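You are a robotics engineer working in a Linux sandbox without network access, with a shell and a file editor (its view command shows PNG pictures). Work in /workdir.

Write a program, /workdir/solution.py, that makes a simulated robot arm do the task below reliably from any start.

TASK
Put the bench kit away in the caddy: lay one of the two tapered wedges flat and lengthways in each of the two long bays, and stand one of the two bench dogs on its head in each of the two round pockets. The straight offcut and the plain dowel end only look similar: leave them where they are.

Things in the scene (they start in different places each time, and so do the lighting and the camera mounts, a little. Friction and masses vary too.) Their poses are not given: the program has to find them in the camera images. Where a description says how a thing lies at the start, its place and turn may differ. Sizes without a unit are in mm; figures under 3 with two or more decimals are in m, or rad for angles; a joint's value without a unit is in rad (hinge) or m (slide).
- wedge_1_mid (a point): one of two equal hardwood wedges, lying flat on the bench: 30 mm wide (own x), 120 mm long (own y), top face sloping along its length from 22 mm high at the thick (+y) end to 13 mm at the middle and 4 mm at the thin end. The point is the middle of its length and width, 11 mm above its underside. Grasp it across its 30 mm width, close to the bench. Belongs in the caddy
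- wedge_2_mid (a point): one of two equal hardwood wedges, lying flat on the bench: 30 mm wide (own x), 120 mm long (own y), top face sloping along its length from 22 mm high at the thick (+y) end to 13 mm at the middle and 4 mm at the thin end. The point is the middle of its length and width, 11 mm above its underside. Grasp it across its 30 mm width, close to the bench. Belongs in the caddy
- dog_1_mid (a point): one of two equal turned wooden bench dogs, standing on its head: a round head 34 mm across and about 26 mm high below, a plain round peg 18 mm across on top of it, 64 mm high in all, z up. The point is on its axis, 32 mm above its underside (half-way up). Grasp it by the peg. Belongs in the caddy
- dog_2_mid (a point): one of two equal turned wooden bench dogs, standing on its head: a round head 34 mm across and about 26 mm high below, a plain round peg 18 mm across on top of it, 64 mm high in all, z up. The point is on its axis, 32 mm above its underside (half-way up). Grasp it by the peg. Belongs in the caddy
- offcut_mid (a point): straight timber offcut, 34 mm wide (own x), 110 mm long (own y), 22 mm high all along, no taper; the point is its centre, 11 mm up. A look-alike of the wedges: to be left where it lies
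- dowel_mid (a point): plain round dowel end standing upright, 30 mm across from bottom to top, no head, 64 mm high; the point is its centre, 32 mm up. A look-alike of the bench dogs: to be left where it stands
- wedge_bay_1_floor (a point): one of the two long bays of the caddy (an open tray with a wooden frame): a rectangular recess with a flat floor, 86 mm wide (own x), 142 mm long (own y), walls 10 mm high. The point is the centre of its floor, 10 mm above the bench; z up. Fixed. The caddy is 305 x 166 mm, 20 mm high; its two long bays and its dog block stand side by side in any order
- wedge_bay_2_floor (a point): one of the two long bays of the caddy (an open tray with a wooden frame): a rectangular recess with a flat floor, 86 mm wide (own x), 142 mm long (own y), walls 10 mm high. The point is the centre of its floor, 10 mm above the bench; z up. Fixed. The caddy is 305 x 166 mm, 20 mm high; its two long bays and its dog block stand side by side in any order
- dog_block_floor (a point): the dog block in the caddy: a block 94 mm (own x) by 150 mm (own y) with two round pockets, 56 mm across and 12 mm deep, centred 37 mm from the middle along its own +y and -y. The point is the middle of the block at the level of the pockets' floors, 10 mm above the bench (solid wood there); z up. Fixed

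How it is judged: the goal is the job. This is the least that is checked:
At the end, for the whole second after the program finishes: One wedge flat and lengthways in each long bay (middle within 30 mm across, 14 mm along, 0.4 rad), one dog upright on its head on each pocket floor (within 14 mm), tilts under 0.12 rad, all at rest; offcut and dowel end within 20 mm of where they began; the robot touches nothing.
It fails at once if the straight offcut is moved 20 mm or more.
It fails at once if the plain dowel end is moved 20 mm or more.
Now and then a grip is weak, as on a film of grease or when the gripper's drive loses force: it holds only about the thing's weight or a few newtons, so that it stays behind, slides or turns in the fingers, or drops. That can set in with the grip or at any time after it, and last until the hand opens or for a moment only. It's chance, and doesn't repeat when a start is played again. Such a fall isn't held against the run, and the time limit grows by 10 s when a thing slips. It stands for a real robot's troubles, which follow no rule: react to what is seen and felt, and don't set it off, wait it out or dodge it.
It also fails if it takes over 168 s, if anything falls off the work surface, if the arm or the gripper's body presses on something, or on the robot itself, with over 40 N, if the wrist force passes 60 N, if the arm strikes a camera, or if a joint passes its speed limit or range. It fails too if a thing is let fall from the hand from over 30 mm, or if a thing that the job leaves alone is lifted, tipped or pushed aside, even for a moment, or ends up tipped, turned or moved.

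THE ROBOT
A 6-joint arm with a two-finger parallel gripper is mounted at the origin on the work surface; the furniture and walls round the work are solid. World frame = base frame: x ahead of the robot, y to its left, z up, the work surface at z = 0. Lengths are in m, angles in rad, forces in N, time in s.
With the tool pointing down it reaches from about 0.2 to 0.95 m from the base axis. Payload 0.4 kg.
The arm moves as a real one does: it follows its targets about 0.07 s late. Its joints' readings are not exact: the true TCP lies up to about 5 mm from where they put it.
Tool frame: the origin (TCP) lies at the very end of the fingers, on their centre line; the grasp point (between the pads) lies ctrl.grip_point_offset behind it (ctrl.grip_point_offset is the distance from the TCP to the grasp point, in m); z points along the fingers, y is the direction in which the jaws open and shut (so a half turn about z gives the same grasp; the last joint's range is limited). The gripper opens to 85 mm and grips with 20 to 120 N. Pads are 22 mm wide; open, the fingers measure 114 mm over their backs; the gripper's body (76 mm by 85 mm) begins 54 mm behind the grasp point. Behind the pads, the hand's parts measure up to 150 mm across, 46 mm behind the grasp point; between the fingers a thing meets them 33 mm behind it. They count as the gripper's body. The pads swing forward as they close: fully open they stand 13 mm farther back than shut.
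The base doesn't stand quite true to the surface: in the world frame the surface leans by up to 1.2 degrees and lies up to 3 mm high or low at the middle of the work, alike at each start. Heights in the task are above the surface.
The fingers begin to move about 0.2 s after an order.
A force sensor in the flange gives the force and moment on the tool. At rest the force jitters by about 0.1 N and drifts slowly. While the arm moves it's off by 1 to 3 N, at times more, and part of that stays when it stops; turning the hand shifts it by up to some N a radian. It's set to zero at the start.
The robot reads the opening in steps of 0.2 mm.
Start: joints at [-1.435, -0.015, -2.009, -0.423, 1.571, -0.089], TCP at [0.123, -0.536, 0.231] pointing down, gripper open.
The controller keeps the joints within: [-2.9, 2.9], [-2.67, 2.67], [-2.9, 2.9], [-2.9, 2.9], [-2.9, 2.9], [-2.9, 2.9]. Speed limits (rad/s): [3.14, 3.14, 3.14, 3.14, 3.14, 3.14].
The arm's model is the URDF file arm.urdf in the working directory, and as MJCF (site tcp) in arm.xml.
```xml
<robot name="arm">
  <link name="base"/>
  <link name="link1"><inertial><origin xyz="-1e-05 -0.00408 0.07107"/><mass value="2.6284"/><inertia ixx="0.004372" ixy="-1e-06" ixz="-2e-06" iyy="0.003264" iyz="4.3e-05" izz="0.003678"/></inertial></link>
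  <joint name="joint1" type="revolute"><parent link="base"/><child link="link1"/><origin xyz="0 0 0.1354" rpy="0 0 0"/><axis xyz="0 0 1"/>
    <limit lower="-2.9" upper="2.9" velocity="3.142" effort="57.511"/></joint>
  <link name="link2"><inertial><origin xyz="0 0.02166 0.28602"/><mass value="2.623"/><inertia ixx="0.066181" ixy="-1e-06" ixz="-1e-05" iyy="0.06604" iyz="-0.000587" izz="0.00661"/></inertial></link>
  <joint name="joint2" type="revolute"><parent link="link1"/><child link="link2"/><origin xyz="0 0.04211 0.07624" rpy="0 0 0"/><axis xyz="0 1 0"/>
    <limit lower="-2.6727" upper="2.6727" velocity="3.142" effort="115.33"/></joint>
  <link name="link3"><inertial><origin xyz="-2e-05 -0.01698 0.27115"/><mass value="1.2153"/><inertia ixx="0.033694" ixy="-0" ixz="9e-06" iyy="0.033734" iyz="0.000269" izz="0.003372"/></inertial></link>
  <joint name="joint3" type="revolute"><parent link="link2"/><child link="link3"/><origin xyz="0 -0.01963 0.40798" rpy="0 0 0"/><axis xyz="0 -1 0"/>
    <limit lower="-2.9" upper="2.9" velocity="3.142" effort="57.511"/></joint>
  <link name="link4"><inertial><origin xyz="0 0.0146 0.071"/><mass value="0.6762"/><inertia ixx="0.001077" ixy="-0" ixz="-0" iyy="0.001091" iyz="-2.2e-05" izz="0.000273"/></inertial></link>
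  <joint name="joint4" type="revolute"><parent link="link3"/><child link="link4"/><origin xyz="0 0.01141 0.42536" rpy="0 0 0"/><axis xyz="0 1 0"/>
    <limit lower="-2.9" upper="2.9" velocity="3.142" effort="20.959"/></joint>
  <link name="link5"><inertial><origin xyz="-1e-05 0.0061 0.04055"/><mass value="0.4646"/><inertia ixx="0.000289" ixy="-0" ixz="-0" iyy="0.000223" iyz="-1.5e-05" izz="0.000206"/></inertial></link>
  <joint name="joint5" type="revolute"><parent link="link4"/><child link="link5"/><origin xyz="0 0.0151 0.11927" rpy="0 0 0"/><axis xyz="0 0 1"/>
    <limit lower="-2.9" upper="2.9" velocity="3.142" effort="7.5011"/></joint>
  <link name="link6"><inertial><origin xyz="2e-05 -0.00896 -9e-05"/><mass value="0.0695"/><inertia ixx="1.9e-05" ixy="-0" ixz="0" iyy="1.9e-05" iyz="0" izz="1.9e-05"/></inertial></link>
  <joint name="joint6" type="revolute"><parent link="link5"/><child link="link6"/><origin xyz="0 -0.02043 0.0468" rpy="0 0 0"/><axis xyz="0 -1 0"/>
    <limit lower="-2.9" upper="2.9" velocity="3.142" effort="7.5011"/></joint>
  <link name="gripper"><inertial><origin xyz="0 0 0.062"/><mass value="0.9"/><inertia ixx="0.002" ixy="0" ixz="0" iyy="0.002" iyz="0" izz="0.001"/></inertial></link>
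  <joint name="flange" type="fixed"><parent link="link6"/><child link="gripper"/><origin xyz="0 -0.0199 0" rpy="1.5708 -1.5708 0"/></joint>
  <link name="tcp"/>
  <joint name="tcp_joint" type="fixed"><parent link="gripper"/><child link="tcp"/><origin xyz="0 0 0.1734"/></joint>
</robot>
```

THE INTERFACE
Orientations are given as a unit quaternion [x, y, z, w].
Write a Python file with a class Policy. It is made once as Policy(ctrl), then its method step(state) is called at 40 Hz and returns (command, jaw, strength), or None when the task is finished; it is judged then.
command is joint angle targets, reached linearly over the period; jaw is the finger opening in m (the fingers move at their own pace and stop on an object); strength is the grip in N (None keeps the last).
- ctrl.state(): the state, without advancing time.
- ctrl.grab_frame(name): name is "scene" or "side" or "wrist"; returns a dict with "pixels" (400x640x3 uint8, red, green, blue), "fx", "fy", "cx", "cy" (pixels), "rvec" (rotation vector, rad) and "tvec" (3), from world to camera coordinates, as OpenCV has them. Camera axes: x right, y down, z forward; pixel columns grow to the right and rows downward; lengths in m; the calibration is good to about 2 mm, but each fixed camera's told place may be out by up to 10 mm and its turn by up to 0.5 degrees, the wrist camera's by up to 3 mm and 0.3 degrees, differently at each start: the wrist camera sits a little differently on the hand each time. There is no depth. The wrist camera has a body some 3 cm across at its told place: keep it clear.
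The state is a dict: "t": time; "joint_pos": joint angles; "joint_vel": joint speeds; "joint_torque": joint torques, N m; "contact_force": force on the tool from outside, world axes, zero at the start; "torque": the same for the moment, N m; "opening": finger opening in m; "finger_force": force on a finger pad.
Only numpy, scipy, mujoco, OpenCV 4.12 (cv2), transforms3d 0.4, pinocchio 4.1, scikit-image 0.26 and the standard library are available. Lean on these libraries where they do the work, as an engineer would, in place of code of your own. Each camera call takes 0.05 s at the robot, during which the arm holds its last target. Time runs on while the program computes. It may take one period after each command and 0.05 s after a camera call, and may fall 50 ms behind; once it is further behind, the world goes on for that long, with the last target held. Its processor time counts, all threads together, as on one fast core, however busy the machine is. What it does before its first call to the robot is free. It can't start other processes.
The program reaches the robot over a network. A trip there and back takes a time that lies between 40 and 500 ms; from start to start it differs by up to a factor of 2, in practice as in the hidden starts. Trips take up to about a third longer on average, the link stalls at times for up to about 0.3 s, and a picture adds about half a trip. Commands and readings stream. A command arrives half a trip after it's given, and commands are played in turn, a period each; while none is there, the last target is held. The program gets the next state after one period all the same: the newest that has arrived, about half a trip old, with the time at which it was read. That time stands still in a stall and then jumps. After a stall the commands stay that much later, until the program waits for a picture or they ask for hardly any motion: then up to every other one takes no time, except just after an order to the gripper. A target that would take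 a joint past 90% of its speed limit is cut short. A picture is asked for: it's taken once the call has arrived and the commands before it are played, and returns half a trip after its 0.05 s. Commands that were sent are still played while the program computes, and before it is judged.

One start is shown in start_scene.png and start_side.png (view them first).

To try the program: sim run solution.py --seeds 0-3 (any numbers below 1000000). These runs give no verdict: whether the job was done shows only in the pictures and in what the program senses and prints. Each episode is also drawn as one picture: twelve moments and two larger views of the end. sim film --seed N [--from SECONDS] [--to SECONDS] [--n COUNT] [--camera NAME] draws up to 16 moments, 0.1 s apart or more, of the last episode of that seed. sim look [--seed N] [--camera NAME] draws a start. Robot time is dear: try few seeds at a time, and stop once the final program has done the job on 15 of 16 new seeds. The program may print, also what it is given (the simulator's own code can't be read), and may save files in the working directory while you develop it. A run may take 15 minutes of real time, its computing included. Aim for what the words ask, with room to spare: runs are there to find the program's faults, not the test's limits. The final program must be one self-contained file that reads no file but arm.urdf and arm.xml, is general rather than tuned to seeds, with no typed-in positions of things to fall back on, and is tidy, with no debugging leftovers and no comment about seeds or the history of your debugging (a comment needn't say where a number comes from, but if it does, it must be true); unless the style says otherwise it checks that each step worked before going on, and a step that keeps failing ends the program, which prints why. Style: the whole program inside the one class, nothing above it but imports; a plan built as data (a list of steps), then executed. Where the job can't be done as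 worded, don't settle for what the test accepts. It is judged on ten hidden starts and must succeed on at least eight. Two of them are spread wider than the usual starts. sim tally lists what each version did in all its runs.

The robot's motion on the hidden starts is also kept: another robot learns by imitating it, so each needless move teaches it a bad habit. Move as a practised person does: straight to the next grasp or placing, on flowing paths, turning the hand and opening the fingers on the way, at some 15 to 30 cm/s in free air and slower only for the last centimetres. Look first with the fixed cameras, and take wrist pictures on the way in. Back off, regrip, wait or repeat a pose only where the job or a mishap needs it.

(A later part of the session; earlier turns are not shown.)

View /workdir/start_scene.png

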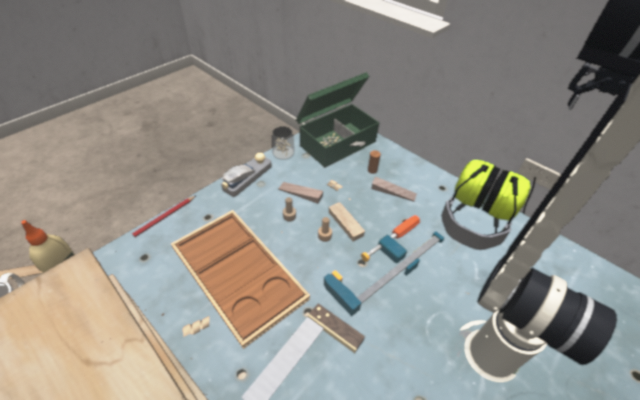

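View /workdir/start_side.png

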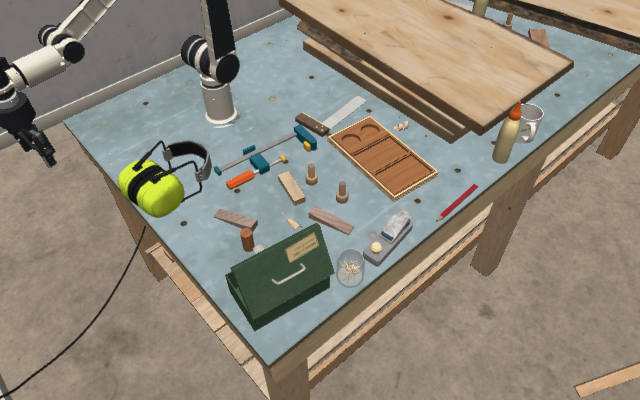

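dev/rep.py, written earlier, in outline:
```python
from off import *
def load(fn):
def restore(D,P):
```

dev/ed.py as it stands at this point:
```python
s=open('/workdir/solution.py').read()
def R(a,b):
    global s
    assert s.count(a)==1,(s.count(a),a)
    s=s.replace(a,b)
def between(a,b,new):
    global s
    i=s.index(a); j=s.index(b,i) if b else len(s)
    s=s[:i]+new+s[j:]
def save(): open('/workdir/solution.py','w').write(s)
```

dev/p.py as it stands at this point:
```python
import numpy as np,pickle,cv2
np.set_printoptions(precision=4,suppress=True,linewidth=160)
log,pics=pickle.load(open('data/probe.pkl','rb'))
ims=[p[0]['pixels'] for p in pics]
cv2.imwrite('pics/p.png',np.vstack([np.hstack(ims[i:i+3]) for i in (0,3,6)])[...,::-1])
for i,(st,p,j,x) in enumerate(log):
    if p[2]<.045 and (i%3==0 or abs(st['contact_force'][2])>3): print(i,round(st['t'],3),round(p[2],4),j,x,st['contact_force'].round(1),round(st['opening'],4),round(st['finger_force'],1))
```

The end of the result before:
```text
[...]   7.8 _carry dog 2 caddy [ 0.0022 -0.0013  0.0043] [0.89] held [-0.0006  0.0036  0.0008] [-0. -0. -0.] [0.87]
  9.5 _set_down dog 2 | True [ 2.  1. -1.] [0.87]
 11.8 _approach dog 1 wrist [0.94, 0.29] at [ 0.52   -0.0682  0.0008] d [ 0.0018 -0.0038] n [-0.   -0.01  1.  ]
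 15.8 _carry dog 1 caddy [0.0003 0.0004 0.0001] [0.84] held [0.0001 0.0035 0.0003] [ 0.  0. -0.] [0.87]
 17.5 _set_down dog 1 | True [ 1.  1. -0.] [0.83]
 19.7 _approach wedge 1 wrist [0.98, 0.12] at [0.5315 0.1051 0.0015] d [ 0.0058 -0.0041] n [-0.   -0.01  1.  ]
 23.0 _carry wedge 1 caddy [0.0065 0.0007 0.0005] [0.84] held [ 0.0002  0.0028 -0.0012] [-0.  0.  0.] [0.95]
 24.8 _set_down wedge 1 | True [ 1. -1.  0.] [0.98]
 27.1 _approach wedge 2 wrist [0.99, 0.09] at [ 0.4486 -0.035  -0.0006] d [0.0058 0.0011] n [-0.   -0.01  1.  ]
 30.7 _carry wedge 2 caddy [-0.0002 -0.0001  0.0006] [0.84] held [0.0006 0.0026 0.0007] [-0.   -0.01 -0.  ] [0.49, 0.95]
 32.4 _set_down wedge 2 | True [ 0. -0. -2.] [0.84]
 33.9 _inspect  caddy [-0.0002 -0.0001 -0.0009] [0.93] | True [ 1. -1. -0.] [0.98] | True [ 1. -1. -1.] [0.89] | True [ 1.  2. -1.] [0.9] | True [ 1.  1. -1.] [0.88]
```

```bash
cd /workdir; python3 - <<'E'
import sys,glob; sys.path.insert(0,'dev')
from rep import *
D=load(glob.glob('data/run_*2137*')[0])
for P in D['P']:
    if P['act'][0]=='_carry':
        p,v,t=restore(D,P);p._sight_held(v,t);true=t.held.copy();o=[]
        for turn,sl in ((.1,0),(.3,.003),(-.55,0),(.85,.004),(0,.006 if t.kind=='wedge' else .017)):
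            t.held=p._turned(p._frame((0,0,-sl))@true,(0,-turn,0),np.array([0,0,-.008]));p._sight_held(v,t)
            o.append((round(float(np.linalg.norm(t.held[:3,3]-true[:3,3])*1000),1),round(float(np.linalg.norm(cv2.Rodrigues(t.held[:3,:3]@true[:3,:3].T)[0])),2)))
            if turn==0: p._choose_placing(t)
        print(t.name,o)
E
sed -n 1,54p solution.py; sed -n 130,350p solution.py
```

```bash
cd /workdir; sed -n 350,660p solution.py
```

```text
wedge 1 [(0.1, 0.01), (0.2, 0.0), (0.0, 0.01), (0.1, 0.01), (1.0, 0.0)]
dog 1 [(0.4, 0.01), (1.2, 0.01), (0.4, 0.01), (1.1, 0.01), (1.5, 0.01)]
wedge 2 [(3.4, 0.1), (0.1, 0.0), (0.0, 0.0), (0.2, 0.0), (0.6, 0.0)]
dog 2 [(0.4, 0.0), (0.7, 0.01), (0.1, 0.0), (1.4, 0.01), (0.5, 0.0)]
"""Put two wedges and two bench dogs away in the caddy, leaving the look-alikes alone."""
from collections import Counter
from itertools import permutations, product
from types import SimpleNamespace

import cv2
import mujoco
import numpy as np
from scipy import ndimage
from scipy.spatial.distance import cdist
from scipy.spatial.transform import Rotation


class Policy:
    """Surveys the bench with the fixed cameras, builds a list of steps and executes it.

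    Things are found by fitting their outlines to the pictures. A thing's frame is a 4x4 matrix
    with its origin in the middle of its underside. A hand pose is [x, y, z, yaw, pitch, roll],
    pointing straight down at zero pitch and roll. Steps are generators that yield once a period
    and return None, or the reason why they failed.
    """

    PERIOD = 0.025
    TRIES = 5

    # Things: how many there are, and the ranges of their warmth and pinkness relative to the bench.
    COUNT = {"wedge": 2, "dog": 2, "offcut": 1, "dowel": 1}
    COLOUR = {"wedge": ((0.28, 0.48), (0.125, 0.165)), "offcut": ((0.34, 0.56), (0.01, 0.05)),
              "dog": ((0.42, 0.74), (0.0, 0.07)), "dowel": ((0.55, 1.05), (0.03, 0.13))}
    LOOK_ALIKE = {"wedge": "offcut", "dog": "dowel"}
    WIDTH = {"wedge": 0.030, "dog": 0.018}

    # Caddy, with its own x along its length.
    SECTION, FLOOR, RIM = 0.0975, 0.010, 0.022
    POCKET_OFFSET, POCKET_RADIUS = 0.037, 0.028

    # Hand.
    OPENING = {"wedge": 0.048, "dog": 0.042}
    HOVER = {"wedge": 0.085, "dog": 0.080}
    STRENGTH = 25.0
    TIP_CLEARANCE = 0.0045
    MOST_LEAN = 1.05
    CAMERA = np.array([0.0659, 0.026, -0.142])
    DOWN = np.diag([1.0, -1.0, -1.0, 1.0])

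    # Motion.
    FAST, DESCENT, SLOW, CREEP, TURN_RATE = 0.28, 0.16, 0.03, 0.015, 1.5
    SMOOTHING = 0.4
    HEADROOM = 0.025
    CONTACT = 5.0

    # Height map of the arm's reach.
    CELL, MAP_ORIGIN, MAP_SIZE = 0.005, np.array([0.0, -0.7]), (200, 280)

            if thing.hemmed_in:
                return plan + [(self._move_aside, thing)]
            plan += [(self._carry, thing), (self._set_down, thing)]
        return plan + [(self._inspect, None)]

    def _size_up(self, thing):
        """In a tight spot the fingers open less, and a fallen dog is moved aside before it is stood up."""
        thing.opening, thing.hemmed_in = self.OPENING[thing.kind], False
        fallen = thing.kind == "dog" and thing.frame[2, 2] < 0.5
        if thing.kind == "dog" and thing.frame[2, 2] < -0.35:
            thing.hemmed_in = True  # propped head up: too steep to stand up in one go
        elif self._crowding(thing, []) > 0.9 or fallen and self._choose_grasp(thing) is None:
            thing.opening, thing.hemmed_in = self.WIDTH[thing.kind] + 0.013, fallen

    def _assign_slots(self):
        """Give each thing a slot of its kind, for the shortest carrying."""
        for kind in self.WIDTH:
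            group = [thing for thing in self.things if thing.kind == kind]
            for thing in group:
                thing.slot = next((s for s in self._slots(kind) if self._seated(thing, s)), None)
            if group[0].slot == group[1].slot:
                group[1].slot = None
            for thing in group:
                thing.stowed = thing.slot is not None
            loose = [thing for thing in group if not thing.stowed]
            free = [s for s in self._slots(kind) if s not in [thing.slot for thing in group]]
            best = min(permutations(free), key=lambda order: sum(
                np.sum((self._slot(s)[:2, 3] - thing.frame[:2, 3]) ** 2) for thing, s in zip(loose, order)))
            for thing, slot in zip(loose, best):
                thing.slot = slot

    def _slots(self, kind):
        if kind == "dog":
            return [(self.block * self.SECTION, side * self.POCKET_OFFSET) for side in (-1, 1)]
        return [(section * self.SECTION, 0.0) for section in (-1, 0, 1) if section != self.block]

    def _slot(self, slot):
        return self.caddy @ self._frame((*slot, self.FLOOR))

    def _seated(self, thing, slot):
        """Whether the thing rests in the slot the way it should."""
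        local = np.linalg.inv(self._slot(slot)) @ thing.frame
        if local[2, 2] < np.cos(0.1) or local[2, 3] > 0.007:
            return False
        if thing.kind == "dog":
            return np.hypot(*local[:2, 3]) < 0.012
        corners = self._apply(local, self.shapes["wedge"][0])
        return bool(np.all(np.abs(corners[:, :2]) < (0.043, 0.072)) and abs(local[1, 1]) > np.cos(0.3))

    # ------------------------------------------------------------------ steps

    def _survey(self, _):
        """Find the caddy, the six things and the clutter with the two fixed cameras."""
        yield
        views = [self._picture(name) for name in ("scene", "side")]
        caddies = [self._detect_caddy(view) for view in views]
        seen = [caddy for caddy in caddies if caddy is not None]
        if not seen:
            return "the caddy is not in view"
        caddies = [self._fit_caddy(view, seen[0])[0] if caddy is None else caddy for view, caddy in zip(views, caddies)]
        self.caddy = caddies[0].copy()
        self.caddy[:3, 3] = (caddies[0][:3, 3] + caddies[1][:3, 3]) / 2
        for view, caddy in zip(views, caddies):
            self.camera_shifts[view.name] = caddy[:3, 3] - self.caddy[:3, 3]
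            view.matrix = view.matrix @ self._frame(self.camera_shifts[view.name])
        self.block = max((-1, 0, 1), key=lambda section: sum(self._pockets(view, section) for view in views))
        self.things = self._detect_things(views)
        if not self.things:
            return "there is nothing on the bench"
        self.bench, self.clutter = self._carve(views)
        self.work_centre = np.mean([thing.frame[:3, 3] for thing in self.things], axis=0)
        for kind in self.WIDTH:
            for number in range(sum(thing.kind == kind for thing in self.things), self.COUNT[kind]):
                self.things.append(self._thing(kind, number + 1, self._frame(self.work_centre), lost=True))
        return None

    def _thing(self, kind, number, frame, lost=False):
        """The record of one thing. held is its frame in the hand; a disturbed thing may lie in any way."""
        return SimpleNamespace(name=f"{kind} {number}", kind=kind, frame=frame, slot=None, held=None,
                               opening=self.OPENING.get(kind), stowed=False, disturbed=False, hemmed_in=False,
                               lost=lost, searches=0)

    def _approach(self, thing):
        """Go above the thing, make sure what it is and measure where it and its neighbours lie."""
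        self.jaw = thing.opening
        grasp = self._choose_grasp(thing)
        if grasp is None:
            return "it cannot be grasped as it lies"
        yield from self._follow(self._route(self._above(grasp, thing.kind)))
        view = self._picture("wrist")
        seen = self._locate(view, thing, 0.04)
        if seen is None:
            self.false_leads.append(thing.frame[:2, 3].copy())
            thing.lost = True
            return "it is not where it was seen"
        thing.frame = seen
        if thing.kind == "wedge" and not thing.disturbed:
            self._note_bench(thing.name, seen[:3, 3])
        self._sight_neighbours(view, thing)
        return None

    def _grip(self, thing):
        """Go down round the thing and close the fingers, a second time if the hold feels weak."""
        grasp = self._choose_grasp(thing)
        if grasp is None:
            return "it cannot be grasped as it lies"
        thing.disturbed = True
        if (yield from self._descend(grasp, thing, 0.0)) > 0.007:
            self.jaw = thing.opening
            return "the fingers came down on something"
        for _ in range(2):
            self.jaw = 0.0
            yield from self._wait(lambda: self._spans(thing) and self._firm() or self._empty(thing), 1.2)
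            opening, right_width = self.state["opening"], self._spans(thing)
            if right_width and self._firm():
                thing.held = np.linalg.inv(self._frame_of(self.pose)) @ thing.frame
                return None
            yield from self._open(thing, opening)
            if not right_width:
                return f"the fingers closed to {opening * 1000:.0f} mm"
        return "the hold stays weak"

    def _carry(self, thing):
        """Carry the thing above its slot, and measure the caddy and how the thing sits in the hand."""
        hover = self._above(self._choose_placing(thing), thing.kind)
        if not (yield from self._follow(self._route(hover, thing), lambda: self._dropped(thing))):
            view = self._picture("wrist")
            if not self._dropped(thing):
                self._sight_caddy(view)
                self._sight_held(view, thing)
                return None
        return self._lose(thing)

    def _set_down(self, thing):
        """Lower the thing into its slot, let go and see that it is seated."""
        fault = yield from self._release(self._choose_placing(thing), thing)
        if fault is None and not self._confirm(self._picture("wrist"), thing):
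            return "it is not seated in its slot"
        return fault

    def _move_aside(self, thing):
        """Lay a fallen dog down where there is room to lean the hand and stand it up."""
        goal = self._choose_parking(thing)
        if (yield from self._follow(self._route(self._above(goal, thing.kind), thing), lambda: self._dropped(thing))):
            return self._lose(thing)
        return (yield from self._release(goal, thing))

    def _release(self, goal, thing):
        """Go down and let go. A touch well above the goal is felt for a second time before it is believed."""
        if (yield from self._descend(goal, thing, thing.opening)) > 0.015 and not self._empty(thing):
            yield from self._descend(goal, thing, thing.opening, creep=True)
        if self._empty(thing):
            return self._lose(thing)
        thing.frame, thing.held = self._frame_of(self.pose) @ thing.held, None
        return None if (yield from self._open(thing, self.WIDTH[thing.kind])) else "the fingers do not open"

    def _inspect(self, _):
        """Withdraw upwards and see that all four things are in their slots."""
        yield from self._follow(self._route(self._lookout(self.caddy[:3, 3], 0.2, self.pose[3])))
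        view = self._picture("wrist")
        self._sight_caddy(view)
        wrong = [thing.name for thing in self.things if thing.stowed and not self._confirm(view, thing)]
        return "not seated: " + ", ".join(wrong) if wrong else None

    def _find(self, thing):
        """Look for a thing that got away, from above where it was and with the fixed cameras.

        Each new search looks from higher up and from another side, so the hand hides other places;
        after two it looks over the middle of the work.
        """
        self.jaw = thing.opening
        place, yaw = thing.frame[:3, 3] if thing.searches < 2 else self.work_centre, self.pose[3]
        if thing.searches:
            yaw = np.arctan2(place[1], place[0]) + (-1) ** thing.searches * 1.3
        yield from self._follow(self._route(self._lookout(place, min(0.15 + 0.08 * thing.searches, 0.3), yaw)))
        thing.searches += 1
        thing.disturbed = True
        for camera in ("wrist", "scene", "side"):
            found = self._locate(self._picture(camera), thing, 0.8)
            if found is not None:
                thing.frame, thing.lost, thing.searches = found, False, 0
                return None
        return "it is nowhere to be seen"

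    def _firm(self):
        return self.state["finger_force"] > 0.6 * self.STRENGTH

    def _spans(self, thing):
        return abs(self.state["opening"] - self.WIDTH[thing.kind]) < 0.0025

    def _empty(self, thing):
        return self.state["opening"] < self.WIDTH[thing.kind] - 0.007

    def _dropped(self, thing):
        """Whether the carried thing is gone; until then, keep track of where it is."""
        if not self._empty(thing):
            thing.frame = self._forward(self.state["joint_pos"]) @ thing.held
        return self._empty(thing)

    @staticmethod
    def _lose(thing):
        thing.held, thing.lost = None, True
        return "it slipped out of the fingers"

    def _open(self, thing, shut):
        self.jaw = thing.opening
        return (yield from self._wait(lambda: self.state["opening"] > min(shut + 0.002, self.jaw - 0.002), 1.5))

    # ------------------------------------------------------------------ grasps and clearance

    def _grasps(self, thing):
        """Candidate hand frames round the thing, each with a cost."""
        if thing.kind == "wedge":
            if thing.frame[2, 2] < 0.85:
                return []
            balance = 0.014
            return [(thing.frame @ self._frame((0, balance + along, self.TIP_CLEARANCE), yaw) @ self.DOWN,
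                     15 * abs(along))
                    for along in (0.0, -0.012, 0.012, -0.024, 0.024, 0.036) for yaw in (np.pi / 2, -np.pi / 2)]
        axis = thing.frame[:3, 2]
        tilt, heading = np.arccos(np.clip(axis[2], -1, 1)), np.arctan2(axis[1], axis[0])
```

```text
        tilt, heading = np.arccos(np.clip(axis[2], -1, 1)), np.arctan2(axis[1], axis[0])
        if tilt < 0.1:
            return [(thing.frame @ self._frame((0, 0, 0.032), yaw) @ self.DOWN, 0.0)
                    for yaw in np.linspace(-np.pi, np.pi, 24, endpoint=False)]
        # A fallen dog is taken with the hand leaning one way, and stood up with it leaning the other.
        # To move it aside, the hand stays square to its axis.
        leans, holds = tilt * np.array([0.43, 0.5, 0.57]), (0.046,)
        if thing.hemmed_in:
            leans, holds = (max(0.0, tilt - 1.8),), (0.038, 0.046)
        grasps = []
        floor = self._apply(thing.frame, np.vstack(self.shapes["dog"]))[:, 2].min()
        for (yaw, sign), lean, along in product(((heading, 1), (heading + np.pi, -1)), leans, holds):
            peg = thing.frame[:3, 3] + along * axis
            hand = self._frame(peg, yaw, sign * lean) @ self.DOWN @ self._frame((0, 0, 0.010))
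            hand[2, 3] = max(hand[2, 3], floor + self.TIP_CLEARANCE + 0.011 * abs(hand[2, 0]))
            grasps.append((hand, 0.5 * abs(lean - np.mean(leans))))
        return grasps

    def _crowding(self, thing, absent, margins=None):
        """How closely the best grasp of the thing is hemmed in, with the absent things gone."""
        margins = margins or self._margins([thing] + absent)
        return min((self._tightness(hand, thing.opening, margins) + extra for hand, extra in self._grasps(thing)),
                   default=0.0)

    def _choose_grasp(self, thing):
        """The hand pose with the most room and the least turning, there and on to the slot, or None."""
        margins = self._margins([thing])
        options = []
        for hand, extra in self._grasps(thing):
            if thing.disturbed and self._depths(hand, thing.opening, margins, 0.01)[0] > 0.025:
                continue
            pose = self._pose_of(hand)
            placings = self._placings(thing, np.linalg.inv(hand) @ thing.frame, square_only=True)
            turning = 0.12 * abs(pose[3] - self.pose[3]) + 0.08 * min(abs(other[3] - pose[3]) for other, _ in placings)
            options.append((self._tightness(hand, thing.opening, margins) + extra + turning, pose))
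        ranked = sorted(options, key=lambda option: option[0])
        return next((pose for _, pose in ranked if self._reachable(pose)), None)

    def _seating(self, surface, attitude, kind, held):
        """The hand pose that rests the held thing at the origin of a surface, in the given attitude."""
        pose = self._pose_of(surface @ attitude @ np.linalg.inv(held))
        pose[4:] = np.clip(pose[4:], -self.MOST_LEAN, self.MOST_LEAN)
        hand = np.linalg.inv(surface) @ self._frame_of(pose)
        lowest = min(self._apply(hand @ held, np.vstack(self.shapes[kind]))[:, 2].min() - 0.0005,
                     hand[2, 3] - 0.011 * abs(hand[2, 0]) - 0.002)
        pose[:3] -= surface[:3, :3] @ (*(hand @ held)[:2, 3], lowest)
        return pose

    def _placings(self, thing, held, square_only=False):
        """Candidate hand poses that seat the held thing in its slot, each with a cost.

        Jaws along the caddy are best for a dog too: then the wrist camera sees the caddy's ends.
        """
        square = -np.arctan2(held[1, 1], held[1, 0]) if thing.kind == "dog" else 0.0
        eighths = range(0, 8, 4 if thing.kind == "wedge" or square_only else 1)
        return [(self._seating(self._slot(thing.slot), self._frame(yaw=square + k * np.pi / 4), thing.kind, held),
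                 0.5 * (k % 4 != 0)) for k in eighths]

    def _choose_placing(self, thing):
        margins = self._margins([thing])
        options = [(self._tightness(self._frame_of(pose), thing.opening, margins) + penalty
                    + 0.2 * abs(pose[3] - self.pose[3]), pose) for pose, penalty in self._placings(thing, thing.held)]
        ranked = [pose for _, pose in sorted(options, key=lambda option: option[0])]
        return next((pose for pose in ranked if self._reachable(pose)), ranked[0])

    def _choose_parking(self, thing):
        """The hand pose that lays the held dog down in open bench nearby, facing a good way."""
        margins = self._margins([thing])
        room = cv2.distanceTransform(self.bench * (margins[0] < 0.005), cv2.DIST_L2, 5) * self.CELL
        cells = np.argwhere(room[::6, ::6] > min(0.05, 0.8 * room.max())) * 6
        places = cells * self.CELL + self.MAP_ORIGIN
        costs = (np.linalg.norm(places - thing.frame[:2, 3], axis=1) - 2 * np.minimum(room[tuple(cells.T)], 0.08)
                 + 5 * np.maximum(np.abs(np.linalg.norm(places, axis=1) - 0.52) - 0.12, 0))
        options = []
        for i, yaw in product(np.argsort(costs)[:6], np.arange(8) * np.pi / 4):
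            surface, attitude = self._on_bench(self._frame((*places[i], 0.0))), self._frame(yaw=yaw) @ self.lying
            parked = SimpleNamespace(kind="dog", frame=surface @ attitude, hemmed_in=False, opening=self.OPENING["dog"])
            pose = self._seating(surface, attitude, "dog", thing.held)
            options.append((costs[i] + self._crowding(parked, [], margins) + 0.05 * abs(pose[3] - self.pose[3])
                            + self._tightness(self._frame_of(pose), thing.opening, margins), pose))
        ranked = [pose for _, pose in sorted(options, key=lambda option: option[0])]
        return next((pose for pose in ranked if self._reachable(pose)), self.pose)

    def _hand_points(self, opening):
        """Points round the fingers, the gripper, the camera and the wrist, in the tool frame."""
        half = opening / 2
        finger = [(0.011, half, 0.0), (0.011, half + 0.008, 0.0), (0.011, half + 0.015, -0.008),
                  (0.014, half + 0.024, -0.035), (0.019, half + 0.034, -0.048), (0.019, 0.060 + half / 3, -0.062)]
        body = [(0.038, 0.0, -0.072), (0.038, 0.022, -0.072), (0.032, 0.042, -0.072), (0.02, 0.0, -0.052)]
        points = [(sx * x, sy * y, z) for x, y, z in finger + body for sx in (-1, 0, 1) for sy in (-1, 1)]
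        points += [self.CAMERA + corner for corner in product((-0.018, 0.0, 0.018), (-0.018, 0.018), (-0.018, 0.018))]
        points += [(x, y, z) for x, y, z in product((-0.04, 0.04), (-0.025, 0.025), (-0.1, -0.13, -0.17, -0.21, -0.25))]
        return np.array(points)

    def _depths(self, hand, opening, margins, length=np.inf):
        """How deep the open hand, up to a length from its tips, dips into each of the height maps."""
        points = self._hand_points(opening)
        points = self._apply(hand, points[points[:, 2] > -length])
        above = points[:, 2] - self._bench_height(hand[:2, 3])
        return np.array([np.max(self._lookup(heights, points) - above) for heights in margins])

    def _tightness(self, hand, opening, margins):
        """A cost that grows as the hand comes near to obstacles."""
        return float(np.dot((3.0, 1.0, 0.5, 0.25, 0.12), np.clip(self._depths(hand, opening, margins) / 0.01, 0, 1)))

    def _margins(self, absent):
        """The height map, grown sideways by 0, 5, 10, 20 and 30 mm."""
        heights = self._heights(absent)
        return [self._grow(heights, cells) for cells in (0, 1, 2, 4, 6)]

    def _heights(self, absent):
        """The height of everything above the bench, leaving out the absent things."""
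        def cells(frame, points):
            xy = (self._apply(frame, points)[:, :2] - self.MAP_ORIGIN) / self.CELL
            return cv2.convexHull(np.round(xy[:, ::-1]).astype(np.int32))

        heights = self.clutter.copy()
        cv2.fillConvexPoly(heights, cells(self.caddy, self.shapes["caddy"][0]), self.RIM)
        for slot in self._slots("wedge"):
            cv2.fillConvexPoly(heights, cells(self._slot(slot), self._block(0.082, 0.138, 0, 0)), self.FLOOR)
        for thing in self.things:
            if thing.lost or any(thing is other for other in absent):
                continue
            for part in self.shapes[thing.kind]:
                top = self._apply(thing.frame, part)[:, 2].max() - self._bench_height(thing.frame[:2, 3])
                layer = cv2.fillConvexPoly(np.zeros_like(heights), cells(thing.frame, part), float(top))
                np.maximum(heights, layer, out=heights)
        return heights

    @staticmethod
    def _grow(heights, cells):
        return cv2.dilate(heights, cv2.getStructuringElement(cv2.MORPH_ELLIPSE, (2 * cells + 1,) * 2))

    def _lookup(self, heights, points):
        index = np.round((points[..., :2] - self.MAP_ORIGIN) / self.CELL).astype(int)
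        index = np.clip(index, 0, np.array(self.MAP_SIZE) - 1)
        return heights[index[..., 0], index[..., 1]]

    def _carve(self, views):
        """Maps of the bench's extent and of the clutter: columns that hide the bench from both cameras."""
        def level(view, mask, z):
            layer = np.array([[0, self.CELL, self.MAP_ORIGIN[0]], [self.CELL, 0, self.MAP_ORIGIN[1]],
                              [0, 0, z], [0, 0, 1]])
            return cv2.warpPerspective(mask, view.matrix @ layer, self.MAP_SIZE[::-1],
                                       flags=cv2.WARP_INVERSE_MAP | cv2.INTER_NEAREST)

        hidden, bare = [], np.zeros(self.MAP_SIZE, np.uint8)
        for view in views:
            mask = ((np.hypot(view.warmth, view.pinkness) > 0.1) | (view.light < 0.5)).astype(np.uint8)
            bare |= cv2.morphologyEx(level(view, 1 - mask, 0.0), cv2.MORPH_OPEN, np.ones((5, 5), np.uint8))
            known = self._silhouette(view, "caddy", self.caddy)
            for thing in self.things:
                known |= self._silhouette(view, thing.kind, thing.frame)
            mask[cv2.dilate(known, np.ones((7, 7), np.uint8)) > 0] = 0
            mask = cv2.morphologyEx(mask, cv2.MORPH_OPEN, np.ones((3, 3), np.uint8))
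            hidden.append(cv2.morphologyEx(mask, cv2.MORPH_CLOSE, np.ones((7, 7), np.uint8)))
        bench = cv2.fillConvexPoly(np.zeros_like(bare), cv2.convexHull(cv2.findNonZero(bare)), 1)
        standing, heights = bench.copy(), np.zeros(self.MAP_SIZE, np.float32)
        for z in np.arange(0.005, 0.2, 0.01):
            for view, mask in zip(views, hidden):
                standing &= level(view, mask, z)
            heights += 0.01 * standing
        return bench, heights

    def _note_bench(self, name, point):
        """Refit the bench plane with one more measured point on it."""
        self.bench_points[name] = point.copy()
        points = np.array(list(self.bench_points.values()))
        rows = np.c_[np.ones(len(points)), points[:, 0] - 0.5, points[:, 1]] / 0.0012
        prior = np.diag(1 / np.array([0.004, 0.012, 0.012]) ** 2)
        self.plane = np.linalg.solve(rows.T @ rows + prior, rows.T @ points[:, 2] / 0.0012)

    def _bench_height(self, xy):
        return self.plane[0] + self.plane[1] * (xy[..., 0] - 0.5) + self.plane[2] * xy[..., 1]

    # ------------------------------------------------------------------ motion

    def _above(self, pose, kind):
        return np.array([pose[0], pose[1], pose[2] + self.HOVER[kind], pose[3], 0.0, 0.0])

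    def _lookout(self, point, height, yaw):
        """A pose from which the wrist camera has a wide view round the point, clear of the fingers."""
        place = point[:2] - self._frame(yaw=yaw)[:2, :2] @ (0.025, -0.02)
        place *= np.clip(np.linalg.norm(place), 0.3, 0.78) / np.linalg.norm(place)
        bearing = np.arctan2(place[1], place[0])
        return np.array([*place, height, np.clip(yaw, bearing - 2.6, bearing + 2.6), 0.0, 0.0])

    def _route(self, goal, carried=None):
        """A short arch from here to the goal that clears everything beneath the hand and its load."""
        heights = self._grow(self._heights([carried]), 2)
        points = self._hand_points(self.WIDTH[carried.kind] if carried else self.jaw)
        if carried:
            load = np.vstack([self._inside(carried.kind)] + self.shapes[carried.kind])
            points = np.vstack([points, self._apply(carried.held, load)])
        start = self.pose
        share = np.linspace(0, 1, 33)
        straight = start + share[:, None] * (goal - start)
        offsets = points @ (Rotation.from_euler("ZYX", straight[:, 3:]).as_matrix()
                            @ self.DOWN[:3, :3]).transpose(0, 2, 1)
        sideways = np.array([start[1] - goal[1], goal[0] - start[0]])
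        routes = []
        for bow in (0.0, 0.08, -0.08, 0.16, -0.16):
            path = straight.copy()
            path[:, :2] += bow * np.sin(np.pi * share)[:, None] * sideways
            if bow and np.hypot(path[:, 0], path[:, 1]).min() < 0.3:
                continue
            under = self._lookup(heights, path[:, None, :3] + offsets) - offsets[..., 2]
            needed = under.max(axis=1) + self._bench_height(path[:, :2]) + self.HEADROOM
            needed[0] = max(needed[0], start[2])
            needed[share > 0.4] = np.maximum(needed[share > 0.4], min(goal[2], start[2] + 0.1))
            needed[-1] = max(needed[-1], goal[2])
            path[:, 2] = self._arch(share, needed)
            path = np.vstack([start, path])
            routes.append((np.linalg.norm(np.diff(path[:, :3], axis=0), axis=1).sum() + 0.05 * abs(bow), path))
        path = min(routes, key=lambda route: route[0])[1]
        return self._timed(path, [self.DESCENT] + [self.FAST] * (len(path) - 2))

    @staticmethod
    def _arch(x, y):
        """The lowest concave curve on or above the points."""
        corners = [0]
        while corners[-1] < len(x) - 1:
            i = corners[-1]
            corners.append(i + 1 + int(np.argmax((y[i + 1:] - y[i]) / (x[i + 1:] - x[i]))))
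        return np.interp(x, x[corners], y[corners])

    def _timed(self, waypoints, speeds):
        """One pose for each period along the waypoints, with starts, corners and stops rounded."""
        moves = np.diff(waypoints, axis=0)
        durations = np.maximum(np.linalg.norm(moves[:, :3], axis=1) / speeds,
                               np.linalg.norm(moves[:, 3:], axis=1) / self.TURN_RATE)
        times = np.r_[0, np.cumsum(durations + 1e-6)]
        ticks = np.arange(-self.SMOOTHING, times[-1] + self.SMOOTHING, self.PERIOD)
        window = np.hanning(round(self.SMOOTHING / self.PERIOD) + 2)[1:-1]
        return np.column_stack([np.convolve(np.interp(ticks, times, column), window / window.sum(), "valid")
                                for column in waypoints.T])[2:]

    def _follow(self, path, interrupt=lambda: False):
        """Play a path; brake along it and return True if interrupted."""
        for i, pose in enumerate(path):
            if interrupt():
                for at in np.minimum(i - 1 + np.cumsum(np.linspace(0.9, 0.1, 9)), len(path) - 1):
                    self._command(np.array([np.interp(at, np.arange(len(path)), c) for c in path.T]))
                    yield
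                return True
            self._command(pose)
            yield
        return False

    def _descend(self, goal, thing, jaw, creep=False):
        """Go down to the goal, slowly at the end, and stop on contact. Returns how far short it ended.

        The fingers get their order just before arrival, as they take a moment to start.
        """
        carried = thing if thing.held is not None else None

        def dropped():
            return carried is not None and self._dropped(carried)

        if abs(goal[3] - self.pose[3]) > 0.5:
            if (yield from self._follow(self._route(self._above(goal, thing.kind), carried), dropped)):
                return 0.0
        # Where the hand may touch something beside the goal, it creeps from that height on.
        doubt = self._depths(self._frame_of(goal), thing.opening, self._margins([thing]))[1]
        lined_up, near = goal.copy(), goal.copy()
        near[2] = self.pose[2] if creep else goal[2] + 0.008 + np.clip(doubt, 0.0, 0.025)
        lined_up[2] = max(goal[2] + 0.6 * (self.pose[2] - goal[2]), near[2])
        path = self._timed(np.array([self.pose, lined_up, near, goal]),
                           [self.DESCENT, self.DESCENT, self.CREEP if creep or doubt > 0.002 else self.SLOW])
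        forces = []
        for i, pose in enumerate(path):
            if dropped():
                yield from self._follow(path[max(i - 1, 0):], lambda: True)
                return 0.0
            forces.append(self.state["contact_force"][2])
            if forces[-1] - np.median(forces) > self.CONTACT:
                touch = self._forward(self.state["joint_pos"])[2, 3]
                eased = self.pose.copy()
                eased[2] = touch + (0.0 if carried else 0.002)
                yield from self._follow(np.linspace(self.pose, eased, 5)[1:])
                return touch - goal[2]
            if i >= len(path) - 4:
                self.jaw = jaw
            self._command(pose)
            yield
        return 0.0

    def _wait(self, done, limit):
        for _ in range(round(limit / self.PERIOD)):
            yield
            if done():
                return True
        return False

    def _command(self, pose):
        self.joints = np.clip(self._inverse(pose, self.joints, 3), *self.model.jnt_range.T)
        self.pose = pose

    # ------------------------------------------------------------------ kinematics

    def _forward(self, joints):
        self.data.qpos[:] = joints
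        mujoco.mj_kinematics(self.model, self.data)
        hand = np.eye(4)
        hand[:3, :3], hand[:3, 3] = self.data.site_xmat[0].reshape(3, 3), self.data.site_xpos[0]
        return hand

    def _inverse(self, pose, joints, iterations):
        goal, jacobian = self._frame_of(pose), np.zeros((6, 6))
        for _ in range(iterations):
            hand = self._forward(joints)
```

```bash
cd /workdir; python3 - <<'E'
import sys,re; sys.path.insert(0,'dev')
from ed import *
R('''"""Put two wedges and two bench dogs away in the caddy, leaving the look-alikes alone."""\n''','')
R('''    """Surveys the bench with the fixed cameras, builds a list of steps and executes it.

    Things are found by fitting their outlines to the pictures. A thing's frame is a 4x4 matrix
''','''    """Puts two wedges and two bench dogs away in the caddy, leaving the look-alikes alone.

    It surveys the bench with the fixed cameras, builds a list of steps and executes it.
    Things are found by fitting their outlines to the pictures. A thing's frame is a 4x4 matrix
''')
R('''    # Things: how many there are, and the ranges of their warmth and pinkness relative to the bench.
''','''    # Things: how many there are, and the ranges of their warmth, log(R / B), and their pinkness,
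    # log(R B / G G), both relative to the bench.
''')
R('''            needed = under.max(axis=1) + self._bench_height(path[:, :2]) + self.HEADROOM
''','''            needed = ndimage.maximum_filter1d(under.max(axis=1), 3) + self._bench_height(path[:, :2]) + self.HEADROOM
''')
save()
E
cp solution.py dev/v1.py; sim run solution.py --seeds 100-103; sim run solution.py --seeds 104-107
```

```text
seed 100: ran (33.51 s, 0.61 s of it while the program computed)
  peaks (forces smoothed over 0.04 s; joint_speed as a share of its limit): {'wrist_N': 4.78, 'joint_speed': 0.4}
  printed:
    The kit is in the caddy.
seed 101: ran (35.17 s, 0.57 s of it while the program computed)
  peaks (forces smoothed over 0.04 s; joint_speed as a share of its limit): {'wrist_N': 4.87, 'joint_speed': 0.27}
  printed:
    The kit is in the caddy.
seed 102: ran (39.08 s, 0.65 s of it while the program computed)
  peaks (forces smoothed over 0.04 s; joint_speed as a share of its limit): {'wrist_N': 5.73, 'joint_speed': 0.36}
  printed:
    carry (wedge 1) failed: it slipped out of the fingers
    The kit is in the caddy.
seed 103: ran (33.85 s, 0.57 s of it while the program computed)
  peaks (forces smoothed over 0.04 s; joint_speed as a share of its limit): {'wrist_N': 2.89, 'joint_speed': 0.24}
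  printed:
    The kit is in the caddy.
seed 100 drawn, picture: /workdir/pics/film_34_100.png
seed 101 drawn, picture: /workdir/pics/film_34_101.png
seed 102 drawn, picture: /workdir/pics/film_34_102.png
seed 103 drawn, picture: /workdir/pics/film_34_103.png
4 run
seed 104: ran (33.26 s, 0.59 s of it while the program computed)
  peaks (forces smoothed over 0.04 s; joint_speed as a share of its limit): {'wrist_N': 3.97, 'joint_speed': 0.48}
  printed:
    The kit is in the caddy.
seed 105: ran (35.83 s, 0.56 s of it while the program computed)
  peaks (forces smoothed over 0.04 s; joint_speed as a share of its limit): {'wrist_N': 4.76, 'joint_speed': 0.41}
  printed:
    The kit is in the caddy.
seed 106: ran (35.34 s, 0.54 s of it while the program computed)
  peaks (forces smoothed over 0.04 s; joint_speed as a share of its limit): {'wrist_N': 4.28, 'joint_speed': 0.43}
  printed:
    The kit is in the caddy.
seed 107: ran (32.41 s, 0.57 s of it while the program computed)
  peaks (forces smoothed over 0.04 s; joint_speed as a share of its limit): {'wrist_N': 6.57, 'joint_speed': 0.64}
  printed:
    The kit is in the caddy.
seed 104 drawn, picture: /workdir/pics/film_38_104.png
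seed 105 drawn, picture: /workdir/pics/film_38_105.png
seed 106 drawn, picture: /workdir/pics/film_38_106.png
seed 107 drawn, picture: /workdir/pics/film_38_107.png
4 run
```

```bash
cd /workdir; cat > dev/ends.py <<'E'
import cv2,glob,sys,numpy as np
ims=[]
for s in sys.argv[1:]:
    f=sorted(glob.glob('pics/film_*_%s.png'%s))[-1];m=cv2.imread(f)
    a,b=[cv2.resize(x[70:190,50:230],(330,220),interpolation=cv2.INTER_CUBIC) for x in (m[:225,:300],m[450:675,900:1200])]
    r=np.hstack([a,b,cv2.resize(m[675:,:600],(293,220),interpolation=cv2.INTER_AREA)]);cv2.putText(r,s,(4,18),0,.7,(0,255,255),2);ims.append(r)
cv2.imwrite('pics/p.png',np.vstack([np.hstack(ims[i:i+2]) for i in range(0,len(ims),2)]))
E
python3 dev/ends.py 100 101 102 103 104 105 106 107
```

View /workdir/pics/p.png

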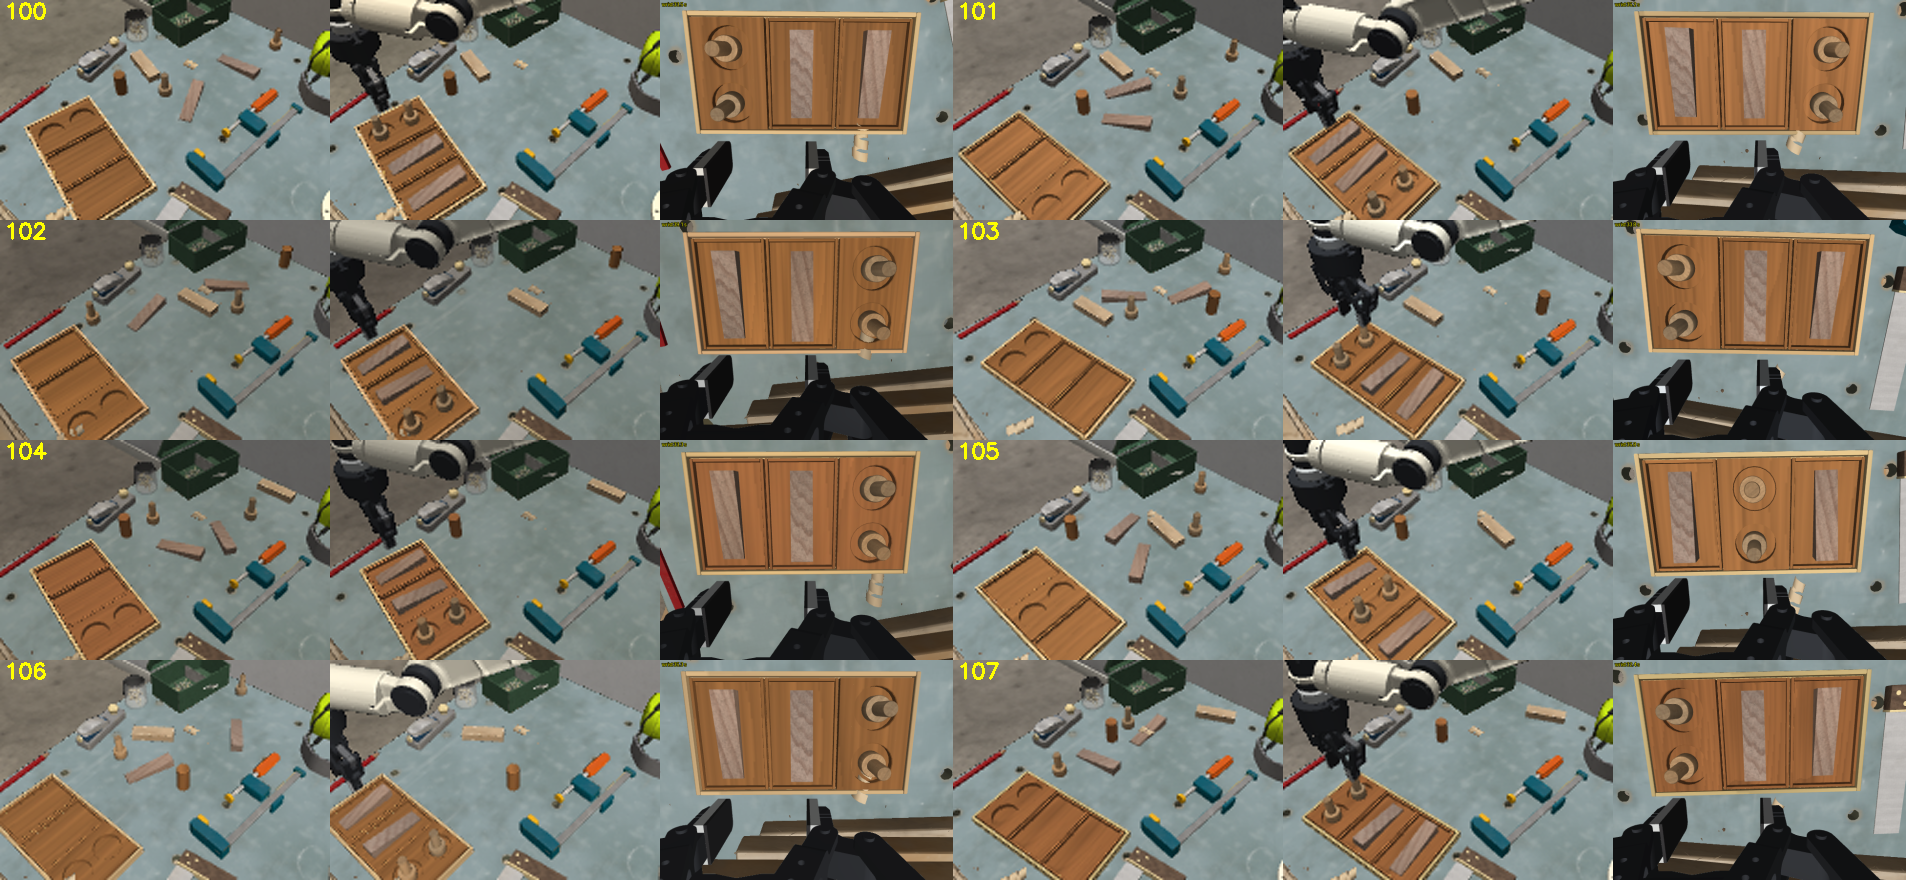

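```bash
cd /workdir; sim run solution.py --seeds 108-111 | grep -v drawn; sim run solution.py --seeds 112-115 | grep -v drawn; python3 dev/ends.py 108 109 110 111 112 113 114 115
```

View /workdir/pics/p.png

```text
seed 108: ran (34.3 s, 0.61 s of it while the program computed)
  peaks (forces smoothed over 0.04 s; joint_speed as a share of its limit): {'wrist_N': 3.3, 'joint_speed': 0.44}
  printed:
    The kit is in the caddy.
seed 109: ran (35.83 s, 0.55 s of it while the program computed)
  peaks (forces smoothed over 0.04 s; joint_speed as a share of its limit): {'wrist_N': 4.55, 'joint_speed': 0.29}
  printed:
    The kit is in the caddy.
seed 110: ran (32.83 s, 0.61 s of it while the program computed)
  peaks (forces smoothed over 0.04 s; joint_speed as a share of its limit): {'wrist_N': 4.99, 'joint_speed': 0.45}
  printed:
    The kit is in the caddy.
seed 111: ran (33.95 s, 0.65 s of it while the program computed)
  peaks (forces smoothed over 0.04 s; joint_speed as a share of its limit): {'wrist_N': 2.73, 'joint_speed': 0.34}
  printed:
    The kit is in the caddy.
4 run
seed 112: ran (32.43 s, 0.58 s of it while the program computed)
  peaks (forces smoothed over 0.04 s; joint_speed as a share of its limit): {'wrist_N': 3.45, 'joint_speed': 0.61}
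  printed:
    The kit is in the caddy.
seed 113: ran (33.13 s, 0.58 s of it while the program computed)
  peaks (forces smoothed over 0.04 s; joint_speed as a share of its limit): {'wrist_N': 4.75, 'joint_speed': 0.46}
  printed:
    The kit is in the caddy.
seed 114: ran (33.53 s, 0.58 s of it while the program computed)
  peaks (forces smoothed over 0.04 s; joint_speed as a share of its limit): {'wrist_N': 5.52, 'joint_speed': 0.54}
  printed:
    The kit is in the caddy.
seed 115: ran (39.97 s, 0.65 s of it while the program computed)
  peaks (forces smoothed over 0.04 s; joint_speed as a share of its limit): {'wrist_N': 5.63, 'joint_speed': 0.41}
  printed:
    carry (wedge 2) failed: it slipped out of the fingers
    The kit is in the caddy.
4 run
```

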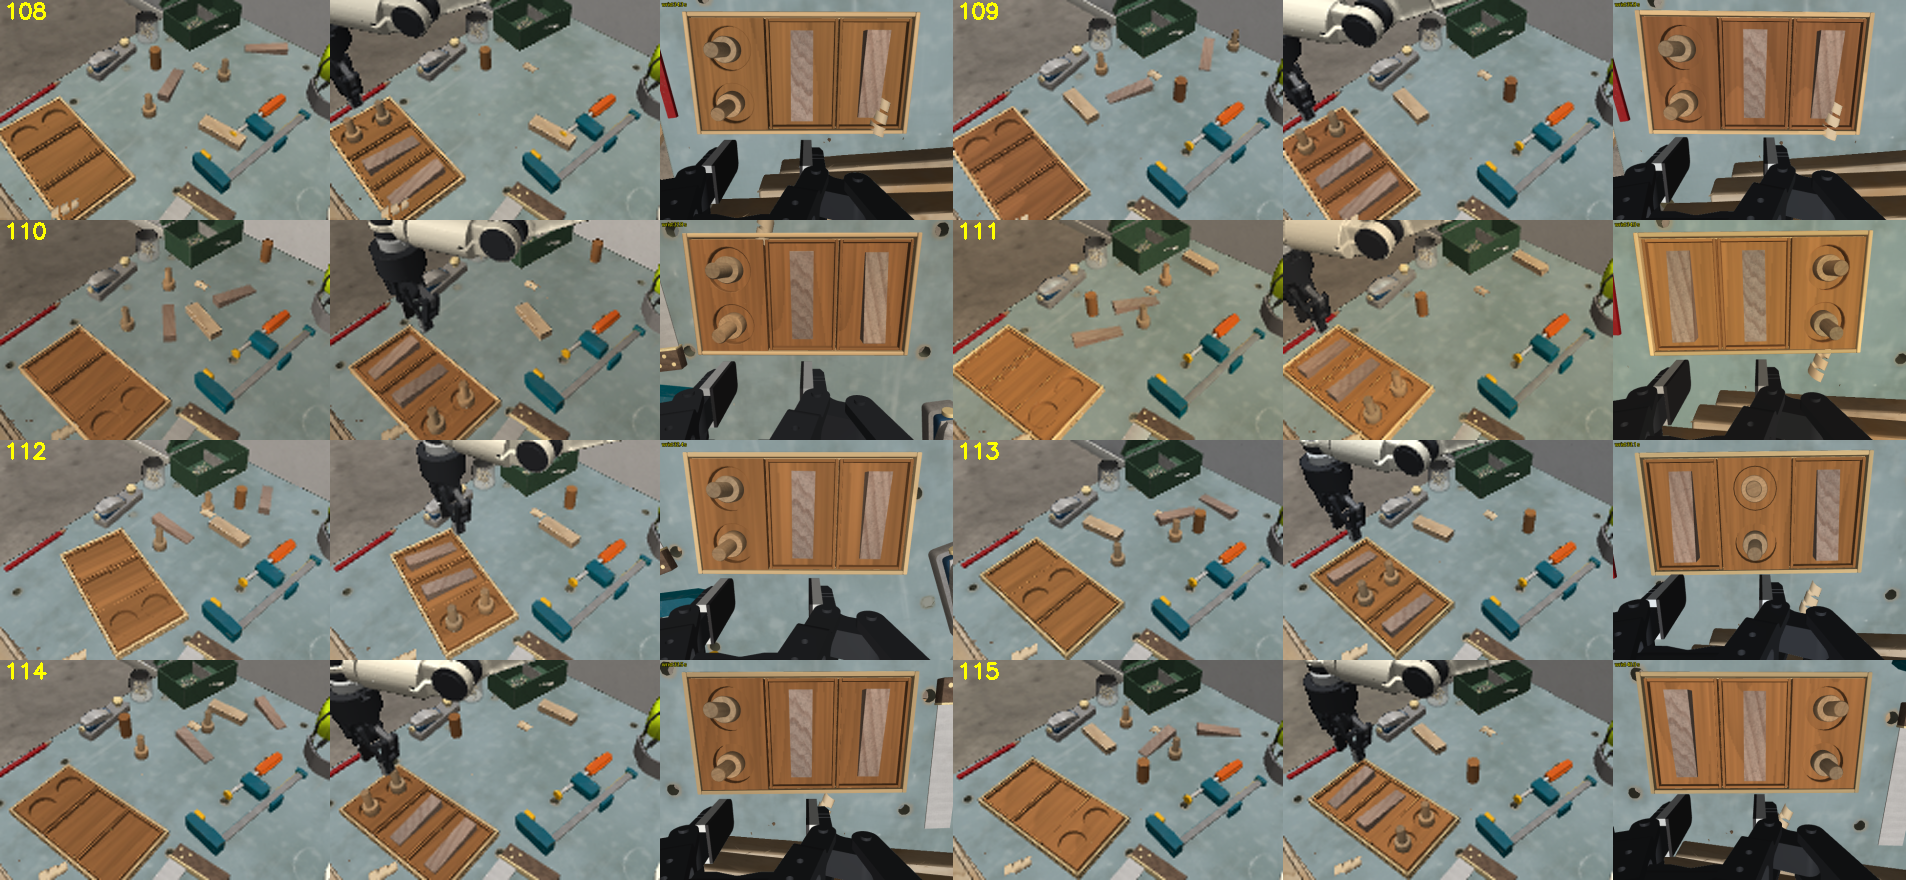

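```bash
cd /workdir; cmp solution.py dev/v1.py && echo unchanged; grep -niE "seed|debug|pickle|[^_]open\(" solution.py; grep -nE "^[^ ]" solution.py; sim tally
```

```text
unchanged
1:from collections import Counter
2:from itertools import permutations, product
3:from types import SimpleNamespace
5:import cv2
6:import mujoco
7:import numpy as np
8:from scipy import ndimage
9:from scipy.spatial.distance import cdist
10:from scipy.spatial.transform import Rotation
13:class Policy:
version 1, dev/cap.py: 14 runs, on seeds 0-13; peak wrist force 1 N, highest fall 0 mm, largest shift of a thing to be left alone 0 mm
version 2, dev/probe.py: 1 runs, on seeds 1; peak wrist force 30 N, highest fall 0 mm, largest shift of a thing to be left alone 0 mm
version 3, dev/logged.py: 3 runs, on seeds 0-2; peak wrist force 12 N, highest fall 0 mm, largest shift of a thing to be left alone 0 mm
version 4, dev/logged.py: 3 runs, on seeds 3-5; peak wrist force 72 N, highest fall 62 mm, largest shift of a thing to be left alone 3 mm
version 5, dev/logged.py: 3 runs, on seeds 3-5; peak wrist force 16 N, highest fall 76 mm, largest shift of a thing to be left alone 0 mm
version 6, dev/logged.py: 6 runs, on seeds 6-11; peak wrist force 7 N, highest fall 1 mm, largest shift of a thing to be left alone 0 mm
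version 7, solution.py as it stands: 16 runs, on seeds 100-115; peak wrist force 7 N, highest fall 1 mm, largest shift of a thing to be left alone 0 mm
```

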